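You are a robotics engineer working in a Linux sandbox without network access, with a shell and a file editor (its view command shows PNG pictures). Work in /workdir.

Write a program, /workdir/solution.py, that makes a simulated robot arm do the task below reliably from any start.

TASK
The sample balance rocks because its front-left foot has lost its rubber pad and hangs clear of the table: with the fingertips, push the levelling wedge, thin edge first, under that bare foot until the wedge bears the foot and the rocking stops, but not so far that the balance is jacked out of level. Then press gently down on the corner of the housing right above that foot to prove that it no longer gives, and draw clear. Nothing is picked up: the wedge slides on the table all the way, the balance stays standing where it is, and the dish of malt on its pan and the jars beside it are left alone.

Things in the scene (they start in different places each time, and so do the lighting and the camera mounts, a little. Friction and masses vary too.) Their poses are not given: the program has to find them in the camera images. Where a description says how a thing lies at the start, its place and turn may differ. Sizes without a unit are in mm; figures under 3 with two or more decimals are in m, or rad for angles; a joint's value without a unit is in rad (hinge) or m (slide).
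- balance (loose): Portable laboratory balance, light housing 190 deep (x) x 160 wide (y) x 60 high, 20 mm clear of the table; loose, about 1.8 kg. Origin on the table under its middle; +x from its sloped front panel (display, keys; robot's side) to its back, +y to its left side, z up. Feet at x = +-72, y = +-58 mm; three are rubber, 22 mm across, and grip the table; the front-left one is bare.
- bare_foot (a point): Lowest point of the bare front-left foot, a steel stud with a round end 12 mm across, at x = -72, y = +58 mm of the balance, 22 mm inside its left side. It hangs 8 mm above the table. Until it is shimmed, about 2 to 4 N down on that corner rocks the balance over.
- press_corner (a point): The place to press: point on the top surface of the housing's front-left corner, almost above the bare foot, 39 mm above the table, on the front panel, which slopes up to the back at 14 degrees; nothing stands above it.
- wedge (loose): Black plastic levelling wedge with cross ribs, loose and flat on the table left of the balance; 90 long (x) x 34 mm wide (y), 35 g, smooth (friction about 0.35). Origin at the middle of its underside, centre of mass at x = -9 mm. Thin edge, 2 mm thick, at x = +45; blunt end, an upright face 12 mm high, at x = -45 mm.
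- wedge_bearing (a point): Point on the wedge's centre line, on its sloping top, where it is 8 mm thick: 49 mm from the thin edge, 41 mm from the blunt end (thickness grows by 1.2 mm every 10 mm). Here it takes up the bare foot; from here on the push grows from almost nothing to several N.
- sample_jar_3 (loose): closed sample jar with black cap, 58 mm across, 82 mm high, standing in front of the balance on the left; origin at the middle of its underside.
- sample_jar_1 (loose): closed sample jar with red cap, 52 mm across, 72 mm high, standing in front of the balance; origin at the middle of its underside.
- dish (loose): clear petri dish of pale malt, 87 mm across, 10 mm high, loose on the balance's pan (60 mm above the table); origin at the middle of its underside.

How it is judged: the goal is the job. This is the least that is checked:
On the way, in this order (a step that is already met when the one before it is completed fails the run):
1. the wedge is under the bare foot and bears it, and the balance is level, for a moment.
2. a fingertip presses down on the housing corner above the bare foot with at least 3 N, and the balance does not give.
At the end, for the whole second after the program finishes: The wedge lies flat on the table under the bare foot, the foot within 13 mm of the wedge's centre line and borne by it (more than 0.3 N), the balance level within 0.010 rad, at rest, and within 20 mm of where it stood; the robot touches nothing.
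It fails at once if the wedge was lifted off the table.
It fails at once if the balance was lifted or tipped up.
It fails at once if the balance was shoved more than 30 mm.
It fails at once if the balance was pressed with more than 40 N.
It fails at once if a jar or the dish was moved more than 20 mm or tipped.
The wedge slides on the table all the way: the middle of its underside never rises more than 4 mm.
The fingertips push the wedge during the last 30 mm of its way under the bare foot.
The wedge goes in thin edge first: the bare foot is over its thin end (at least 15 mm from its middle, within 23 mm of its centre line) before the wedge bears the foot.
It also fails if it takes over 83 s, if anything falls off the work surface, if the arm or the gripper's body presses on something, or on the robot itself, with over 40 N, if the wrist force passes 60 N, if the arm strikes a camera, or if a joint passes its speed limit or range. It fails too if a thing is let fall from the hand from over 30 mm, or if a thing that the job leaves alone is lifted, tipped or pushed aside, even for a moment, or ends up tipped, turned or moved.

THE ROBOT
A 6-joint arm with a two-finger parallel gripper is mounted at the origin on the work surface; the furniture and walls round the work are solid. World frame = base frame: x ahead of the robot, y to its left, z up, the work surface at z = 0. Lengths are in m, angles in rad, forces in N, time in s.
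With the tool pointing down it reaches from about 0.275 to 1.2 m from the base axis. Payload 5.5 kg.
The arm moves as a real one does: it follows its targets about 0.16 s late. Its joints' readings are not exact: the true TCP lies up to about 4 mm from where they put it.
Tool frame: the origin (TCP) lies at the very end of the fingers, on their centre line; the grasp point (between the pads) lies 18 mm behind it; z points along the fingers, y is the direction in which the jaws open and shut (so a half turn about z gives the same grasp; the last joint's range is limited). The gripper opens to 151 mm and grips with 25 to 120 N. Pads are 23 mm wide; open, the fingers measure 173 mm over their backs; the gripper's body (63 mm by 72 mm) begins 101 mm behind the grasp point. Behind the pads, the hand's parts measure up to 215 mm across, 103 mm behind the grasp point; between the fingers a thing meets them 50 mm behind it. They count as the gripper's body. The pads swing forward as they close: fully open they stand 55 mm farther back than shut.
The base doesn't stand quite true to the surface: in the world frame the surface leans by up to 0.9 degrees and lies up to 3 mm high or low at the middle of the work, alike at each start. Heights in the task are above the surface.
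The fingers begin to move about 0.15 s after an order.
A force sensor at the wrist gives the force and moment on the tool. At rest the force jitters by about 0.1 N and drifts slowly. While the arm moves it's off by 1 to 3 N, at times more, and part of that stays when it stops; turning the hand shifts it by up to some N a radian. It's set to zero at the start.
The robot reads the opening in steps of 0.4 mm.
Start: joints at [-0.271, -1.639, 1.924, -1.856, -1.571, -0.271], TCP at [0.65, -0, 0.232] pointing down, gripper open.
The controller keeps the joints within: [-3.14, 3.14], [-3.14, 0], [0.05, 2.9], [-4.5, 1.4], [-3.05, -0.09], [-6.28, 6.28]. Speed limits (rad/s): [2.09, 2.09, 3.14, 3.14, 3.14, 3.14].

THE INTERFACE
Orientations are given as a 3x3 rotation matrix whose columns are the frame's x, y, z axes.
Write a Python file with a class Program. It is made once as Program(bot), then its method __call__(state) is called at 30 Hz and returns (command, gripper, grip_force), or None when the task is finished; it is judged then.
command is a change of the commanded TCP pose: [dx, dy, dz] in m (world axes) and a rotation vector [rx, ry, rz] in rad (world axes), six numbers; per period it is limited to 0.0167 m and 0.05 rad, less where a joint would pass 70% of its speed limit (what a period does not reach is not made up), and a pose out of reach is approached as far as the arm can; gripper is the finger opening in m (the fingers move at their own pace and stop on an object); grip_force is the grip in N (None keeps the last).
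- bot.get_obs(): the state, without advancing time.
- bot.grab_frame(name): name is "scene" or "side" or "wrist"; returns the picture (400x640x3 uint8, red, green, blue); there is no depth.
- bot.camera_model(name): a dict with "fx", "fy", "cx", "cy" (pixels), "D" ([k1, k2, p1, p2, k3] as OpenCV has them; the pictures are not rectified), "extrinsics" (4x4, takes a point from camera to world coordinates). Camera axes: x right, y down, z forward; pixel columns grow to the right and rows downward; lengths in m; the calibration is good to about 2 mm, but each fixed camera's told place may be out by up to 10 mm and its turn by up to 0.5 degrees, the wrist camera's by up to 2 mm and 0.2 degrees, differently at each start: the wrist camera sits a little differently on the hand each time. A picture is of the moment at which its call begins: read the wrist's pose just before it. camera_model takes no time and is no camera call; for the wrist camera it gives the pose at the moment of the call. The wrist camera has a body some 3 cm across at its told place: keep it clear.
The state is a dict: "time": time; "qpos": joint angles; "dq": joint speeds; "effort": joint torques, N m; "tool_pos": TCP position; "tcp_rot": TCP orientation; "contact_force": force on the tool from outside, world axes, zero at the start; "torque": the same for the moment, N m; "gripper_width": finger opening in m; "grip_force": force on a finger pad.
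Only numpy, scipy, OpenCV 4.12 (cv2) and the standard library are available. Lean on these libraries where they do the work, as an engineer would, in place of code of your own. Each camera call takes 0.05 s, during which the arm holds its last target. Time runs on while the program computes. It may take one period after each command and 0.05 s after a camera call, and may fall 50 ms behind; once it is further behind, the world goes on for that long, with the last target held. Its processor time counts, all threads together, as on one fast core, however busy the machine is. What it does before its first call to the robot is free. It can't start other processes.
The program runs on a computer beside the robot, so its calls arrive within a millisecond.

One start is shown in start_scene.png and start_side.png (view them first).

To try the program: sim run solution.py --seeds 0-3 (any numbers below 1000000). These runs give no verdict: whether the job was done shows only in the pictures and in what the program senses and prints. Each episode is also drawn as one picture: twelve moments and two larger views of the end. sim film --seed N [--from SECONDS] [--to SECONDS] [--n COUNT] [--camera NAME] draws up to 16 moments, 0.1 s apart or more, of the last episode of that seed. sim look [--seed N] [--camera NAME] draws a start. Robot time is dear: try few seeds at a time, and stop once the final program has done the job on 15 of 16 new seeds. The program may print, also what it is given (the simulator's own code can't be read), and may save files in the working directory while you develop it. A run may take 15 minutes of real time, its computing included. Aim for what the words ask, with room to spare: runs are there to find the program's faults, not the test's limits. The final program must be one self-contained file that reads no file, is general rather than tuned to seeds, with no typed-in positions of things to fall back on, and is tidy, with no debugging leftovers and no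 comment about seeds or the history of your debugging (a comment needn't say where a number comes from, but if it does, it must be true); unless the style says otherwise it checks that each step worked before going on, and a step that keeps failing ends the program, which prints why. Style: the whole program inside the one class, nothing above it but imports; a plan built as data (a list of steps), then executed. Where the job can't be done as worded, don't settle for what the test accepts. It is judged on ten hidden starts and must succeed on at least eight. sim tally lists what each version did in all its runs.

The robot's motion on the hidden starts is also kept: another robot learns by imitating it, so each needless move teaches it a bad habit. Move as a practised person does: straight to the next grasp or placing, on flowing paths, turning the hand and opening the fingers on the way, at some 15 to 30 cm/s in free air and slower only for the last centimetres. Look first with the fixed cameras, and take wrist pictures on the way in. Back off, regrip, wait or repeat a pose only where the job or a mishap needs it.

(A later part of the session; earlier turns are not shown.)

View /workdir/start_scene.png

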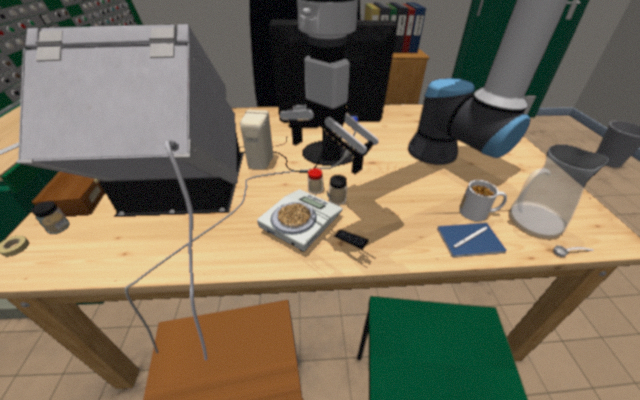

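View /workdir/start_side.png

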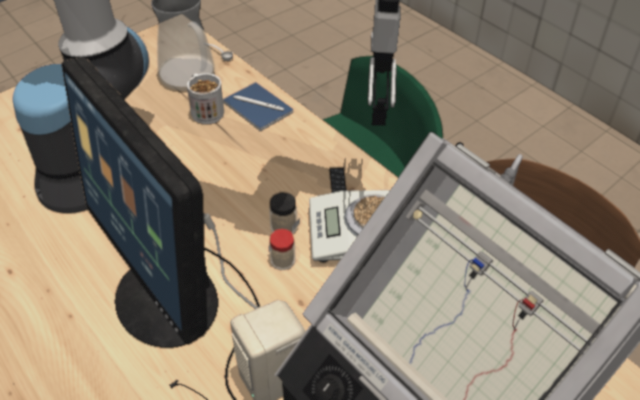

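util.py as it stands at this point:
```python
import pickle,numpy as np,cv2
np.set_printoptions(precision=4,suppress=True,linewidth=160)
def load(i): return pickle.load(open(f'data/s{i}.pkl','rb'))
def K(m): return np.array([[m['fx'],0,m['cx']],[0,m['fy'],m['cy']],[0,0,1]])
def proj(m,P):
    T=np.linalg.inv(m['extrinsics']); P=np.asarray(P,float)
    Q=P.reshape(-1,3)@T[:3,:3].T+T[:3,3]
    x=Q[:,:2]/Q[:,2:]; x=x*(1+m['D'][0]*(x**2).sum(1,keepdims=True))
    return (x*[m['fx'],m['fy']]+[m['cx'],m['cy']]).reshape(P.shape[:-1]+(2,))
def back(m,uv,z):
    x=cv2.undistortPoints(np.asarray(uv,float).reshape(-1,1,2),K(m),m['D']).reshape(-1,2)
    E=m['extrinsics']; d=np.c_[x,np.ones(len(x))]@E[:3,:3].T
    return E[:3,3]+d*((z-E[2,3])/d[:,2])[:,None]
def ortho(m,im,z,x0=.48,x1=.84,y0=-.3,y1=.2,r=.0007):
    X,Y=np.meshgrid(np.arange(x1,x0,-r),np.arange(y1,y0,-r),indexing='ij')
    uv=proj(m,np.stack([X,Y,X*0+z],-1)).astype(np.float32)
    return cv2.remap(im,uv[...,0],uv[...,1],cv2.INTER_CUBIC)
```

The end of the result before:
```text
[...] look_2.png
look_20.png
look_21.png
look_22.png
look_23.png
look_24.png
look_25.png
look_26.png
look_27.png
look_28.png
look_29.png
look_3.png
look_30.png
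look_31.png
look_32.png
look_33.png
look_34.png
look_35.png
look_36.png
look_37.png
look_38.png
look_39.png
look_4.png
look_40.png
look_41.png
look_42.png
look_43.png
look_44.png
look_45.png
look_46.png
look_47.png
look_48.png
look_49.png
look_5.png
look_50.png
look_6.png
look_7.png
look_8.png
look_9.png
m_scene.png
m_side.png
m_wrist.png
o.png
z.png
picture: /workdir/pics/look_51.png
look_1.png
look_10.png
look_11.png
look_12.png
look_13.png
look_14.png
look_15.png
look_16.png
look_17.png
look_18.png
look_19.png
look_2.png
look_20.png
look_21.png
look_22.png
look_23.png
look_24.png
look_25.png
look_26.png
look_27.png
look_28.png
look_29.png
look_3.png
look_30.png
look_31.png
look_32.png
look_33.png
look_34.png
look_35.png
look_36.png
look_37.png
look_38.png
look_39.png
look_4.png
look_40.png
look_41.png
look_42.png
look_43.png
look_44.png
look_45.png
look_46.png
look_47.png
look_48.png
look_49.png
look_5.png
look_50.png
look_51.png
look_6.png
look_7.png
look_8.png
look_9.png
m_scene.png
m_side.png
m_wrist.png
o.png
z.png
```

```bash
cd /workdir; for i in $(seq 3 50); do cp pics/look_$i.png data/look/l$((i-3)).png; done; python3 - <<'E'
from util import *
im=[cv2.resize(cv2.imread(f'data/look/l{i}.png')[:340,120:640],None,fx=.6,fy=.6,interpolation=cv2.INTER_AREA) for i in range(48)]
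cv2.imwrite('pics/o.png',np.vstack([np.hstack(im[k:k+6]) for k in range(0,48,6)]))
E
```

View /workdir/pics/o.png

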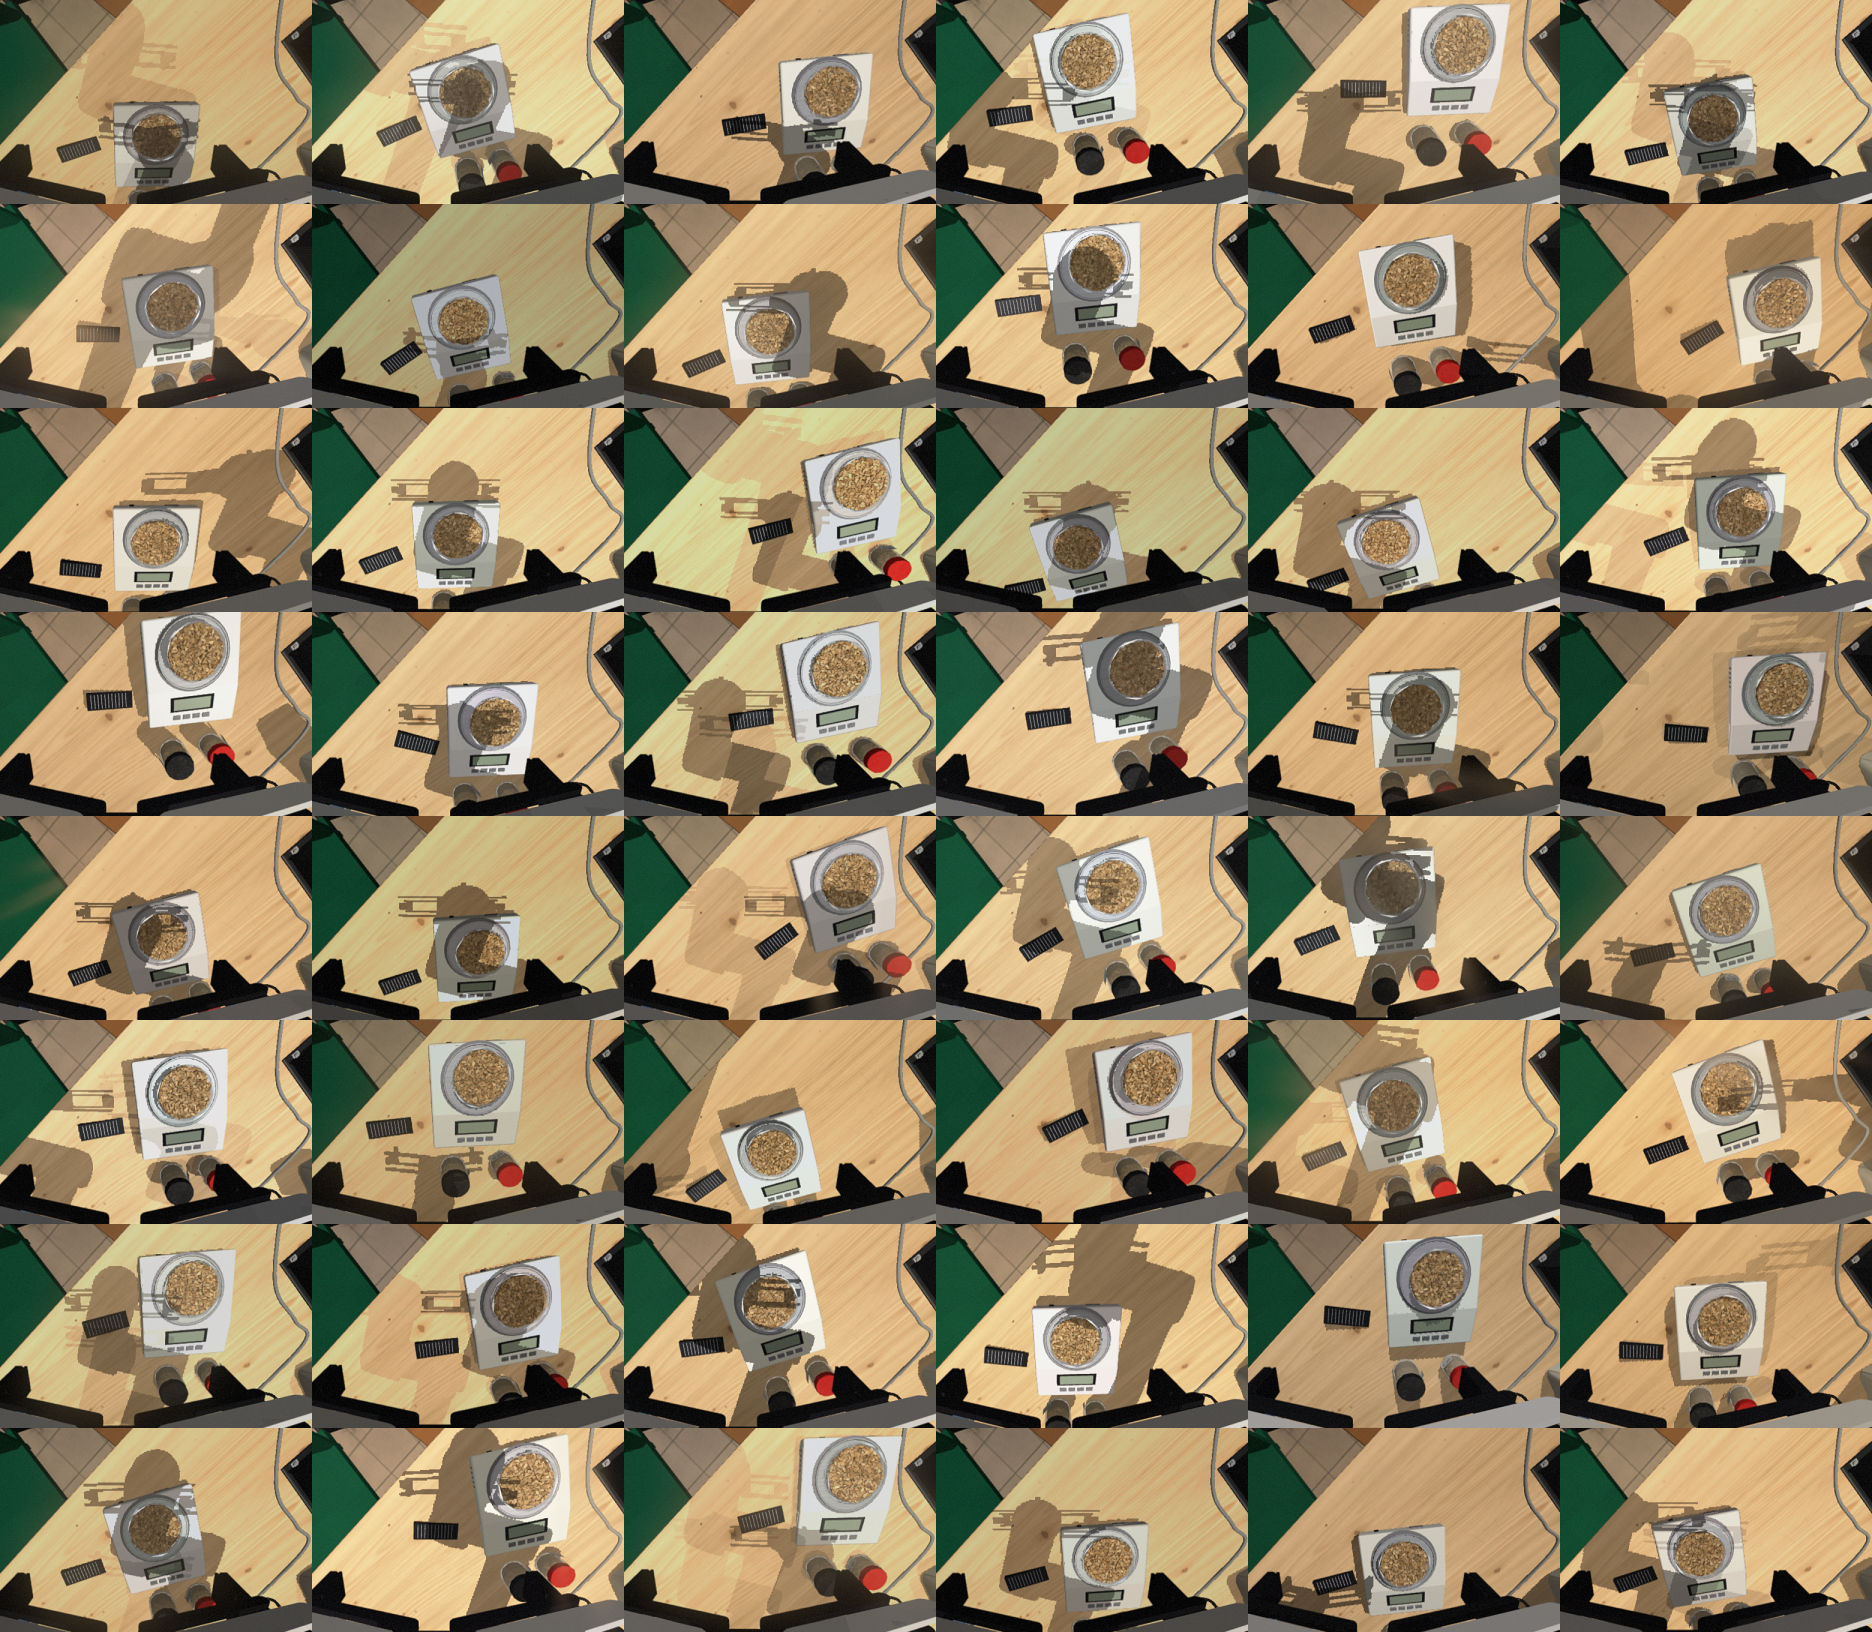

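```bash
cd /workdir; cat > ex_base.txt <<'E'
import numpy as np, pickle, time
from scipy.spatial.transform import Rotation as Rot
class Program:
    def __init__(s,bot):
        s.bot=bot; s.g=None; s.log=[]; s.pics=[]; s.w=0.151; s.tag=''
    def __call__(s,st):
        s.st=st
        if s.g is None: s.p=st['tool_pos'].copy(); s.yaw=0.; s.g=s.main()
        s.log.append(dict(st,cmd=s.p.copy(),tag=s.tag))
        try: return next(s.g)
        except StopIteration:
            pickle.dump((s.log,s.pics),open(s.OUT,'wb')); return None
    def to(s,p,yaw):
        c=np.r_[p-s.p,0,0,yaw-s.yaw]; s.p=np.array(p,float); s.yaw=yaw
        return c,s.w,25
    def move(s,p,yaw,T,lin=False):
        p0,y0=s.p.copy(),s.yaw; n=int(T*30); p=np.array(p,float)
        for i in range(1,n+1):
            u=i/n
            if not lin: u=u*u*(3-2*u)
            yield s.to(p0+(p-p0)*u,y0+(yaw-y0)*u)
    def wait(s,T): yield from s.move(s.p,s.yaw,T)
    def snap(s,*cs):
        for c in cs: s.pics.append((c,s.bot.get_obs(),s.bot.camera_model(c),s.bot.grab_frame(c)))
    def touch(s):
        s.tag='touch'
        yield from s.wait(.4); f0=s.st['contact_force'][2]
        while s.st['contact_force'][2]-f0<3 and s.p[2]>-.012: yield s.to(s.p-[0,0,.01/30],s.yaw)
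        print('touch',s.st['tool_pos'],s.p,s.st['contact_force'],s.st['gripper_width'])
        s.tag='up'
E
cat ex_base.txt - > ex1.py <<'E'
    OUT='data/ex1.pkl'
    def main(s):
        s.w=0
        s.snap('wrist')
        yield from s.move([.62,.12,.12],0,1.5); s.snap('wrist'); yield from s.wait(.8); s.snap('wrist','side','scene')
        yield from s.move([.62,.12,.015],0,1.); yield from s.touch(); s.snap('wrist','side','scene')
        yield from s.move([.62,.12,.02],0,.4)
        yield from s.move([.52,.14,.015],-.7,1.); yield from s.touch();s.snap('wrist','side','scene')
        yield from s.move([.52,.14,.03],-.7,.4)
        yield from s.move([.57,.03,.015],-1.57,1.2); yield from s.touch();s.snap('wrist','side','scene')
        yield from s.move([.57,.03,.04],-1.57,.4)
        yield from s.move([.65,.11,.04],-1.57,1.); s.w=.01;yield from s.move([.65,.11,.015],-1.57,.6); yield from s.touch();s.snap('wrist','side','scene')
        yield from s.move([.65,.11,.1],-1.57,.6);yield from s.wait(.4);s.snap('wrist','side','scene')
E
sim run ex1.py --seeds 0; python3 - <<'E'
from util import *
log,pics=pickle.load(open('data/ex1.pkl','rb'))
w=[p[3] for p in pics if p[0]=='wrist'][2:]
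cv2.imwrite('pics/o.png',np.vstack([np.hstack(w[k:k+2]) for k in (0,2,4)])[...,::-1])
rows=[]
for c,h in (('side',60),('scene',45)):
    r=[]
    for p in pics:
        if p[0]==c:
            u,v=proj(p[2],p[1]['tool_pos']+[0,0,.06]).astype(int)
            r.append(cv2.resize(cv2.getRectSubPix(p[3],(2*h,2*h),(float(u),float(v))),(480,480),interpolation=cv2.INTER_CUBIC))
    rows.append(np.hstack([r[i] for i in (0,1,3,5)]))
cv2.imwrite('pics/z.png',np.vstack(rows)[...,::-1])
for l in log[:260:3]: print(round(l['time'],2),l['tag'],l['tool_pos'],l['cmd'],l['contact_force'],round(l['gripper_width'],4))
E
```

View /workdir/pics/o.png

View /workdir/pics/z.png

```text
seed 0: stopped at 8.15 s: the force at the wrist passed 60 N (8.15 s)
  peaks (forces smoothed over 0.04 s; joint_speed as a share of its limit): {'wrist_N': 60.76, 'joint_speed': 0.33}
  printed:
    touch [0.62006602 0.1200156  0.006366  ] [0.62       0.12       0.00466667] [-11.3411394    0.68543241  22.95658261] 0.0
    touch [0.5200989  0.14003821 0.00597947] [0.52       0.14       0.00433333] [-3.88945921 -0.58795127 17.83834848] 0.0
seed 0 drawn, picture: /workdir/pics/film_9_0.png
1 run
Traceback (most recent call last):
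  File "<stdin>", line 2, in <module>
FileNotFoundError: [Errno 2] No such file or directory: 'data/ex1.pkl'
```

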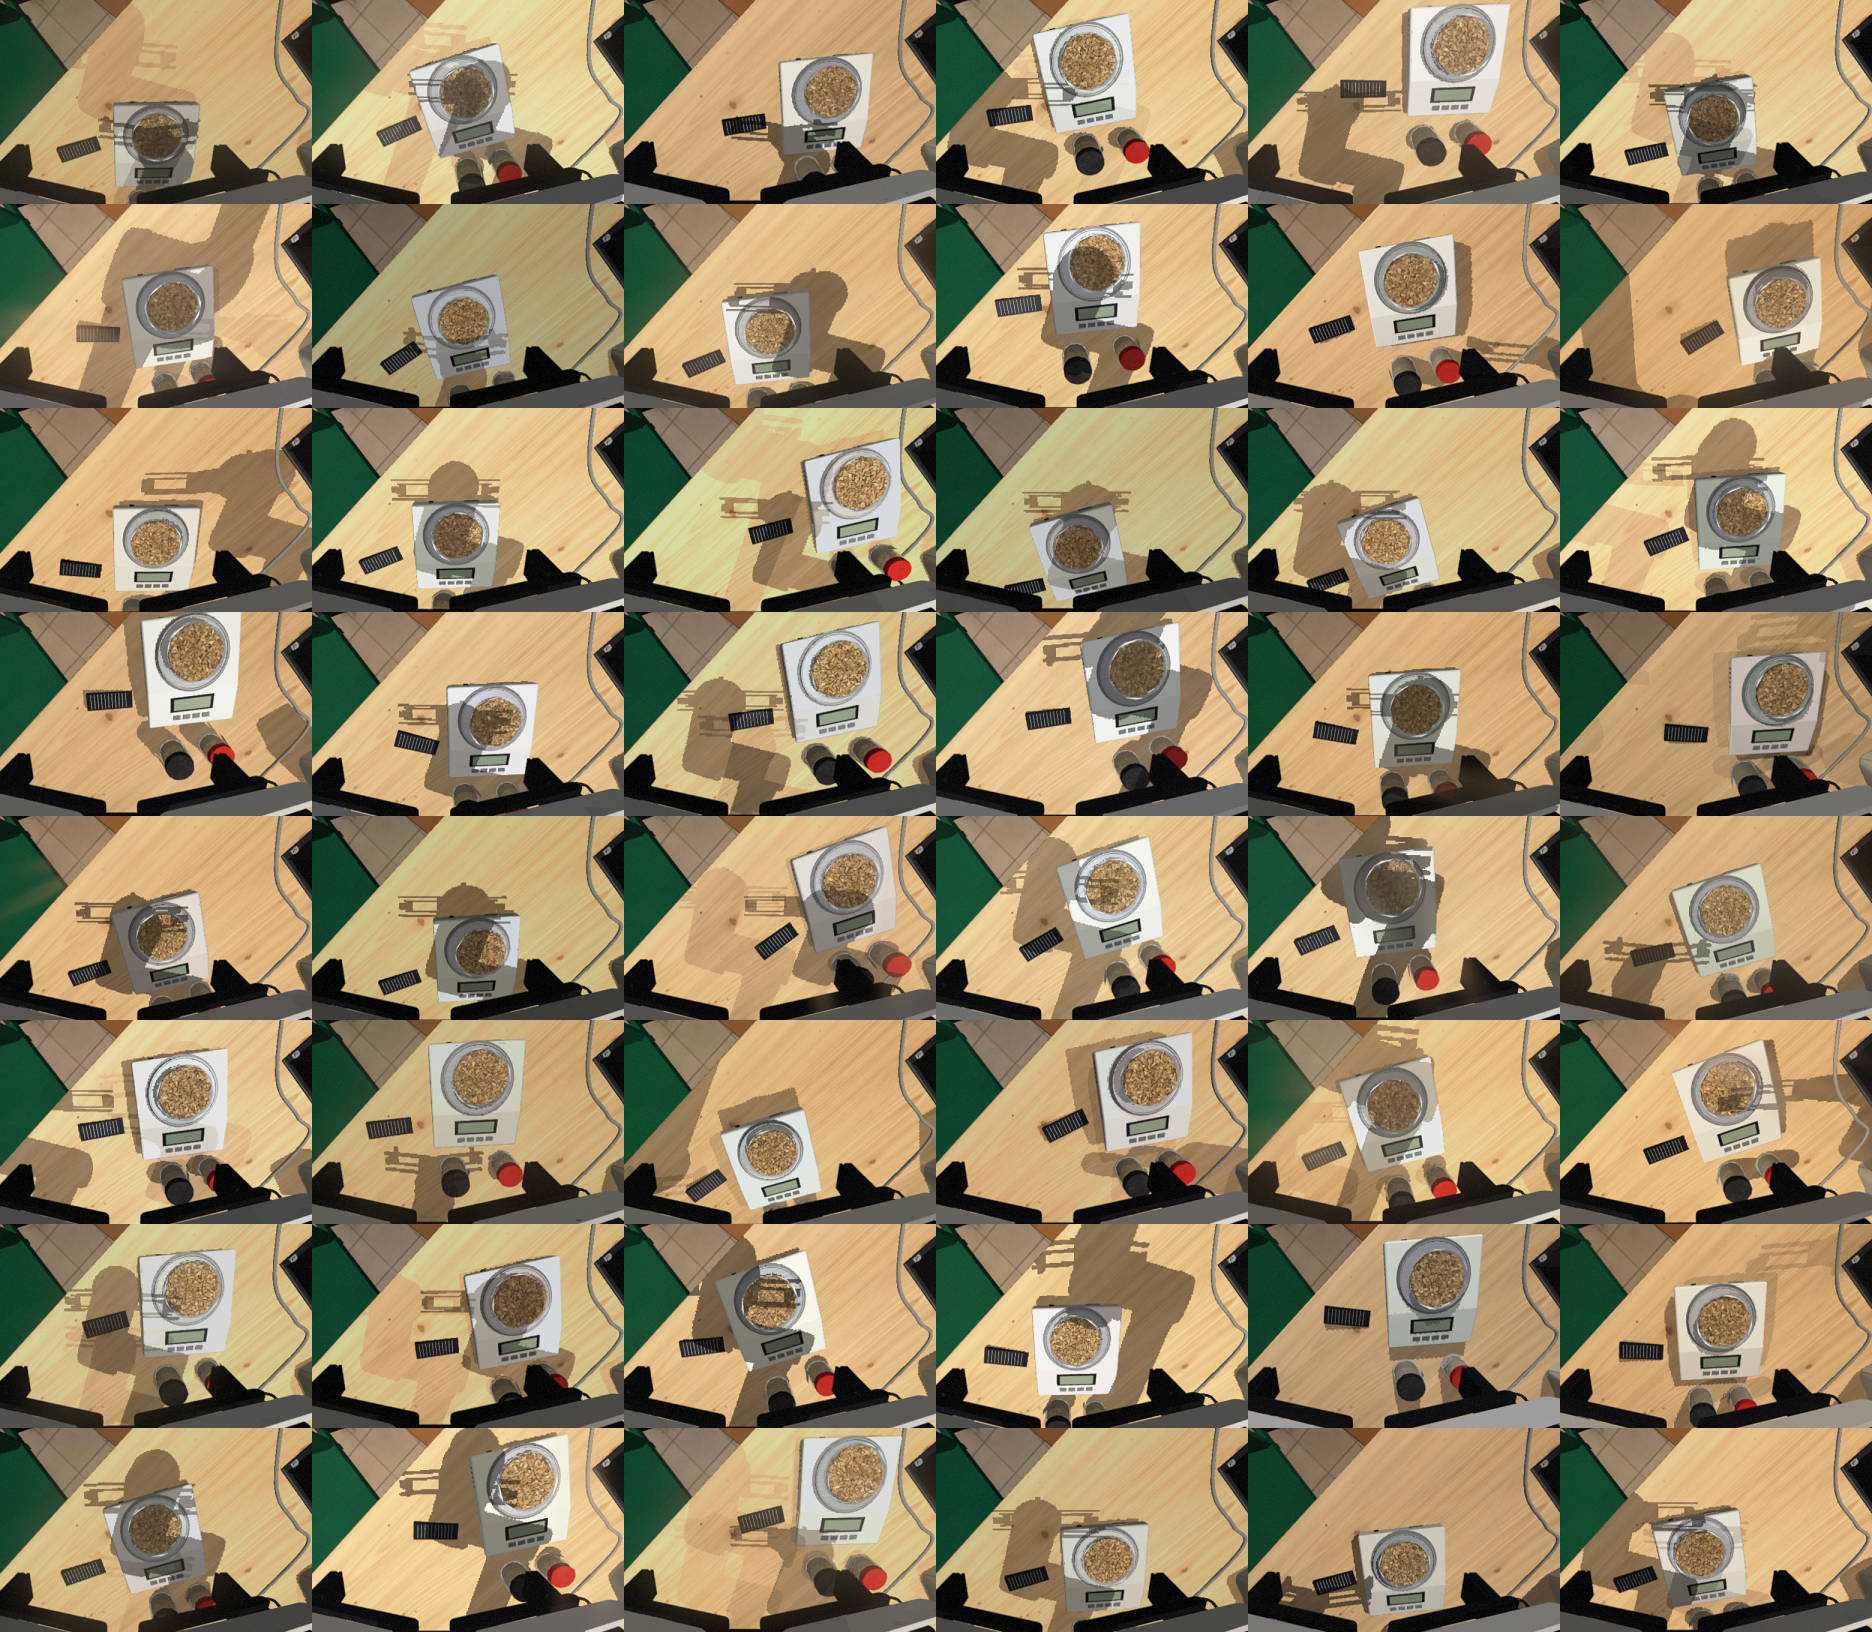

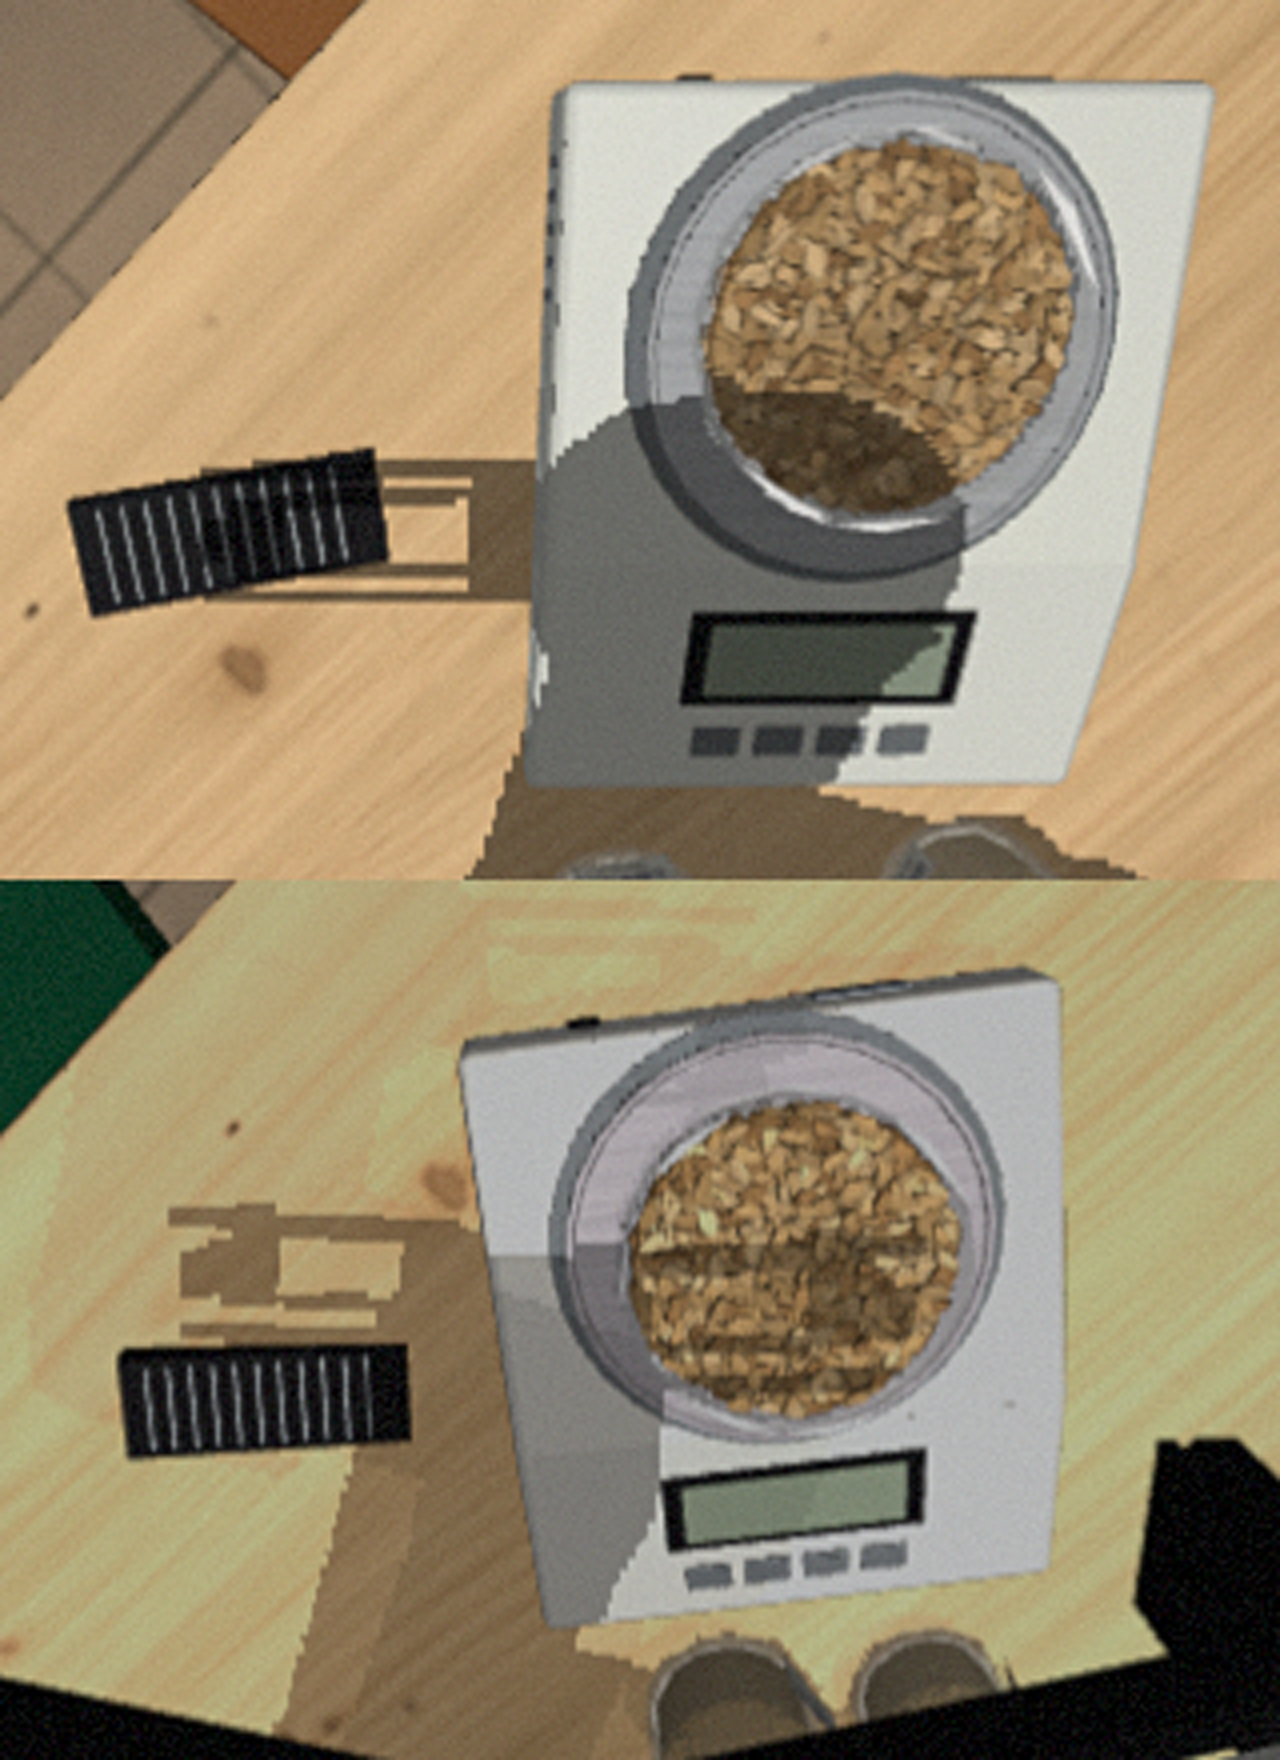

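```bash
cd /workdir; python3 - <<'E'
s=open('ex_base.txt').read()
s=s.replace("s.to(s.p-[0,0,.01/30],s.yaw)","s.to(s.p-[0,0,.003/30],s.yaw)").replace("        s.tag='up'\n","        s.tag='up'\n        yield s.to(s.st['tool_pos']+[0,0,.002],s.yaw)\n        yield from s.wait(.3)\n")
open('ex_base.txt','w').write(s)
e=open('ex1.py').read(); e=s+e[e.index("    OUT="):].replace('.015]','.011]')
open('ex1.py','w').write(e)
E
sim run ex1.py --seeds 0; python3 - <<'E'
from util import *
log,pics=pickle.load(open('data/ex1.pkl','rb'))
w=[p[3] for p in pics if p[0]=='wrist'][2:]
cv2.imwrite('pics/o.png',np.vstack([np.hstack(w[k:k+2]) for k in (0,2,4)])[...,::-1])
rows=[]
for c,h in (('side',60),('scene',45)):
    r=[]
    for p in pics:
        if p[0]==c:
            u,v=proj(p[2],p[1]['tool_pos']+[0,0,.06]).astype(int)
            r.append(cv2.resize(cv2.getRectSubPix(p[3],(2*h,2*h),(float(u),float(v))),(480,480),interpolation=cv2.INTER_CUBIC))
    rows.append(np.hstack([r[i] for i in (0,1,3,5)]))
cv2.imwrite('pics/z.png',np.vstack(rows)[...,::-1])
for l in log[:130:3]+log[130:185]: print(round(l['time'],2),l['tag'],l['tool_pos'],l['cmd'],l['contact_force'].round(2),round(l['gripper_width'],4))
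E
```

```text
seed 0: ran (21.73 s)
  peaks (forces smoothed over 0.04 s; joint_speed as a share of its limit): {'wrist_N': 7.16, 'joint_speed': 0.33}
  printed:
    touch [0.62002361 0.1200079  0.00650572] [0.62  0.12  0.006] [-2.90443236  0.34058672  5.41092983] 0.0
    touch [0.52004175 0.14001619 0.00610158] [0.52   0.14   0.0056] [ 2.83885593 -1.9590443   3.61412632] -0.0
    touch [0.5700411  0.02999314 0.0054012 ] [0.57   0.03   0.0049] [ 4.27586864 -7.69066337  3.73927174] 0.0
    touch [0.6500704  0.10999698 0.00643301] [0.65   0.11   0.0059] [ 4.43214186 -7.88122197  3.30427956] 0.009975
seed 0 drawn, picture: /workdir/pics/film_10_0.png
1 run
0.0  [ 0.65  -0.     0.232] [ 0.65  -0.     0.232] [0. 0. 0.] 0.1508
0.15  [0.65   0.0001 0.232 ] [0.6496 0.0015 0.2306] [ 0.05 -0.01  0.2 ] 0.1508
0.25  [0.6498 0.0011 0.2311] [0.6486 0.0058 0.2266] [ 0.14 -0.31  0.2 ] 0.1464
0.35  [0.6491 0.0041 0.2282] [0.6469 0.0125 0.2204] [-0.06  0.83  1.2 ] 0.1345
0.45  [0.6478 0.0095 0.2232] [0.6447 0.021  0.2124] [ 0.37 -0.29  1.08] 0.1189
0.55  [0.646  0.0169 0.2163] [0.6422 0.0311 0.203 ] [-0.19  0.18 -1.1 ] 0.1001
0.65  [0.6436 0.026  0.2077] [0.6394 0.0422 0.1926] [-0.4   1.17  0.24] 0.0806
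0.75  [0.6411 0.0364 0.198 ] [0.6365 0.054  0.1816] [-2.06 -1.3   0.82] 0.0646
0.85  [0.6383 0.0477 0.1875] [0.6335 0.066  0.1704] [ 0.29 -1.52  0.18] 0.0487
0.95  [0.6354 0.0595 0.1765] [0.6306 0.0778 0.1594] [-0.78 -1.1  -1.07] 0.0323
1.05  [0.6324 0.0712 0.1655] [0.6278 0.0889 0.149 ] [-0.14  0.39  0.31] 0.0164
1.15  [0.6295 0.0826 0.1549] [0.6253 0.0989 0.1396] [ 0.61  0.26 -0.16] 0.0012
1.25  [0.6269 0.0931 0.1451] [0.6231 0.1075 0.1316] [-0.5   0.27  0.01] 0.0
1.35  [0.6245 0.1024 0.1364] [0.6215 0.1142 0.1254] [-0.79  1.28 -1.9 ] -0.0
1.45  [0.6225 0.1099 0.1293] [0.6204 0.1185 0.1214] [-0.18 -0.65 -0.41] -0.0
1.55  [0.6211 0.1154 0.1242] [0.62 0.12 0.12] [-0.45  1.   -0.31] -0.0
1.7  [0.6201 0.1191 0.1208] [0.62 0.12 0.12] [-0.16  0.36 -0.46] -0.0
1.8  [0.62   0.1197 0.1202] [0.62 0.12 0.12] [-0.05  0.34 -0.38] 0.0
1.9  [0.62   0.1199 0.1201] [0.62 0.12 0.12] [ 0.24  0.24 -0.29] 0.0
2.0  [0.62 0.12 0.12] [0.62 0.12 0.12] [ 0.17  0.09 -0.23] 0.0
2.1  [0.62 0.12 0.12] [0.62 0.12 0.12] [ 0.16  0.16 -0.32] 0.0
2.2  [0.62 0.12 0.12] [0.62 0.12 0.12] [ 0.08  0.21 -0.4 ] 0.0
2.3  [0.62 0.12 0.12] [0.62 0.12 0.12] [ 0.11  0.28 -0.41] -0.0
2.4  [0.62 0.12 0.12] [0.62 0.12 0.12] [ 0.14  0.34 -0.36] 0.0
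2.65  [0.62   0.12   0.1199] [0.62   0.12   0.1169] [ 0.33  0.2  -0.05] 0.0
2.75  [0.6202 0.12   0.1179] [0.62   0.12   0.1087] [ 0.27  0.69 -0.06] 0.0
2.85  [0.6203 0.12   0.1121] [0.62   0.12   0.0965] [ 0.24 -0.82  1.35] 0.0
2.95  [0.6203 0.12   0.1021] [0.62   0.12   0.0816] [0.66 0.29 1.41] 0.0
3.05  [0.6203 0.12   0.0889] [0.62   0.12   0.0655] [-0.21 -0.96  1.7 ] -0.0
3.15  [0.6203 0.12   0.0739] [0.62   0.12   0.0494] [ 0.29  0.26 -0.25] -0.0
3.25  [0.6203 0.12   0.0582] [0.62   0.12   0.0345] [ 0.08 -0.33  0.51] -0.0
3.35  [0.6202 0.12   0.043 ] [0.62   0.12   0.0223] [-0.64 -1.57 -0.16] 0.0
3.45  [0.6201 0.12   0.0298] [0.62   0.12   0.0141] [-0.63  0.08  0.7 ] -0.0
3.55  [0.6199 0.12   0.0197] [0.62  0.12  0.011] [ 0.26 -0.63 -1.85] 0.0
3.65 touch [0.6198 0.12   0.0139] [0.62  0.12  0.011] [-0.55 -0.06 -1.29] -0.0
3.75 touch [0.6198 0.12   0.0119] [0.62  0.12  0.011] [-0.14  0.24 -0.67] -0.0
3.85 touch [0.6199 0.12   0.0112] [0.62  0.12  0.011] [-0.    0.01 -0.08] -0.0
3.95 touch [0.62   0.12   0.0111] [0.62  0.12  0.011] [-0.18  0.17 -0.15] -0.0
4.05 touch [0.62  0.12  0.011] [0.62   0.12   0.0107] [-0.2   0.09 -0.06] -0.0
4.15 touch [0.62   0.12   0.0108] [0.62   0.12   0.0104] [-0.21  0.13 -0.01] -0.0
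4.25 touch [0.62   0.12   0.0106] [0.62   0.12   0.0101] [-0.03  0.05  0.11] 0.0
4.35 touch [0.62   0.12   0.0103] [0.62   0.12   0.0098] [-0.09 -0.04 -0.32] 0.0
4.45 touch [0.62 0.12 0.01] [0.62   0.12   0.0095] [-0.03  0.3  -0.4 ] -0.0
4.55 touch [0.62   0.12   0.0097] [0.62   0.12   0.0092] [ 0.08  0.33 -0.17] -0.0
4.58 touch [0.62   0.12   0.0096] [0.62   0.12   0.0091] [ 0.01  0.08 -0.17] 0.0
4.62 touch [0.62   0.12   0.0095] [0.62  0.12  0.009] [-0.23 -0.05 -0.15] 0.0
4.65 touch [0.62   0.12   0.0094] [0.62   0.12   0.0089] [-0.05  0.15 -0.16] 0.0
4.68 touch [0.62   0.12   0.0093] [0.62   0.12   0.0088] [-0.43 -0.22  0.15] 0.0
4.72 touch [0.62   0.12   0.0092] [0.62   0.12   0.0087] [-0.25  0.06 -0.03] 0.0
4.75 touch [0.62   0.12   0.0091] [0.62   0.12   0.0086] [-0.28 -0.17  0.17] 0.0
4.78 touch [0.62  0.12  0.009] [0.62   0.12   0.0085] [-0.32 -0.02 -0.2 ] 0.0
4.82 touch [0.62   0.12   0.0089] [0.62   0.12   0.0084] [-0.2   0.08 -0.2 ] 0.0
4.85 touch [0.62   0.12   0.0088] [0.62   0.12   0.0083] [-0.13 -0.14 -0.18] 0.0
4.88 touch [0.62   0.12   0.0087] [0.62   0.12   0.0082] [-0.17 -0.04  0.01] 0.0
4.92 touch [0.62   0.12   0.0086] [0.62   0.12   0.0081] [-0.05  0.18  0.01] 0.0
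4.95 touch [0.62   0.12   0.0085] [0.62  0.12  0.008] [-0.08  0.25 -0.18] 0.0
4.98 touch [0.62   0.12   0.0084] [0.62   0.12   0.0079] [-0.06  0.14 -0.12] -0.0
5.02 touch [0.62   0.12   0.0083] [0.62   0.12   0.0078] [-0.22 -0.05 -0.19] 0.0
5.05 touch [0.62   0.12   0.0082] [0.62   0.12   0.0077] [-0.3   0.02 -0.13] 0.0
5.08 touch [0.62   0.12   0.0081] [0.62   0.12   0.0076] [-0.2   0.04 -0.23] 0.0
5.12 touch [0.62  0.12  0.008] [0.62   0.12   0.0075] [-0.46  0.08 -0.14] 0.0
5.15 touch [0.62   0.12   0.0079] [0.62   0.12   0.0074] [-0.63 -0.06 -0.36] 0.0
5.18 touch [0.62   0.12   0.0078] [0.62   0.12   0.0073] [-0.29 -0.25 -0.2 ] 0.0
5.22 touch [0.62   0.12   0.0077] [0.62   0.12   0.0072] [-0.16 -0.25  0.14] 0.0
5.25 touch [0.62   0.12   0.0076] [0.62   0.12   0.0071] [-0.36 -0.47  0.06] 0.0
5.28 touch [0.62   0.12   0.0075] [0.62  0.12  0.007] [-0.11 -0.14 -0.06] -0.0
5.32 touch [0.62   0.12   0.0074] [0.62   0.12   0.0069] [-0.18 -0.04 -0.25] 0.0
5.35 touch [0.62   0.12   0.0073] [0.62   0.12   0.0068] [-0.16  0.18  0.19] 0.0
5.38 touch [0.62   0.12   0.0072] [0.62   0.12   0.0067] [-0.21  0.22  0.04] -0.0
5.42 touch [0.62   0.12   0.0071] [0.62   0.12   0.0066] [-0.29  0.22 -0.25] 0.0
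5.45 touch [0.62  0.12  0.007] [0.62   0.12   0.0065] [-0.31 -0.02  0.14] 0.0
5.48 touch [0.62   0.12   0.0069] [0.62   0.12   0.0064] [-0.29 -0.1   0.07] 0.0
5.52 touch [0.62   0.12   0.0068] [0.62   0.12   0.0063] [-0.41 -0.23  0.22] 0.0
5.55 touch [0.62   0.12   0.0067] [0.62   0.12   0.0062] [-0.15  0.02  0.32] 0.0
5.58 touch [0.62   0.12   0.0066] [0.62   0.12   0.0061] [-0.38  0.03  0.66] 0.0
5.62 touch [0.62   0.12   0.0065] [0.62  0.12  0.006] [-2.9   0.34  5.41] 0.0
5.65 up [0.62   0.12   0.0065] [0.62   0.12   0.0085] [-4.68  0.34  8.66] 0.0
5.68 up [0.62   0.12   0.0066] [0.62   0.12   0.0085] [-1.    0.13  1.9 ] 0.0
5.72 up [0.6199 0.12   0.0068] [0.62   0.12   0.0085] [-0.08 -0.42 -0.16] 0.0
5.75 up [0.62   0.12   0.0072] [0.62   0.12   0.0085] [ 0.03 -0.27  0.19] 0.0
5.78 up [0.62   0.12   0.0076] [0.62   0.12   0.0085] [-0.01 -0.35  0.33] -0.0
5.82 up [0.62   0.12   0.0078] [0.62   0.12   0.0085] [-0.09  0.08  0.14] 0.0
5.85 up [0.6201 0.12   0.0081] [0.62   0.12   0.0085] [-0.03  0.16 -0.13] 0.0
5.88 up [0.6201 0.12   0.0082] [0.62   0.12   0.0085] [0.   0.03 0.21] 0.0
5.92 up [0.6201 0.12   0.0083] [0.62   0.12   0.0085] [0.09 0.12 0.04] 0.0
5.95 up [0.6201 0.12   0.0084] [0.62   0.12   0.0085] [ 0.17  0.12 -0.05] 0.0
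6.13 up [0.62   0.12   0.0085] [0.62   0.12   0.0087] [-0.13  0.2  -0.2 ] -0.0
6.17 up [0.62   0.12   0.0085] [0.62   0.12   0.0094] [-0.2   0.23 -0.17] 0.0
6.2 up [0.62   0.12   0.0086] [0.62   0.12   0.0103] [-0.06  0.2  -0.25] -0.0
6.23 up [0.62   0.12   0.0088] [0.62   0.12   0.0115] [-0.33 -0.09 -0.44] 0.0
6.27 up [0.6199 0.12   0.0091] [0.62   0.12   0.0128] [-0.55 -0.2  -0.61] 0.0
6.3 up [0.6199 0.12   0.0097] [0.62   0.12   0.0143] [-0.57 -0.31 -0.5 ] -0.0
6.33 up [0.6199 0.12   0.0105] [0.62   0.12   0.0157] [-0.58 -0.1   0.04] 0.0
6.37 up [0.6199 0.12   0.0114] [0.62  0.12  0.017] [-0.3  -0.13 -0.55] 0.0
6.4 up [0.6199 0.12   0.0125] [0.62   0.12   0.0182] [-0.2   0.12 -0.75] 0.0
6.43 up [0.62   0.12   0.0137] [0.62   0.12   0.0191] [-0.64  0.03 -0.49] 0.0
6.47 up [0.62   0.12   0.0149] [0.62   0.12   0.0198] [-0.75 -0.19 -0.05] 0.0
6.5 up [0.62   0.12   0.0161] [0.62 0.12 0.02] [-1.03 -0.11 -0.21] 0.0
6.53 up [0.6201 0.12   0.0171] [0.6197 0.1201 0.02  ] [-0.86 -0.53  0.25] -0.0
```

View /workdir/pics/o.png

View /workdir/pics/z.png

View /workdir/pics/film_10_0.png

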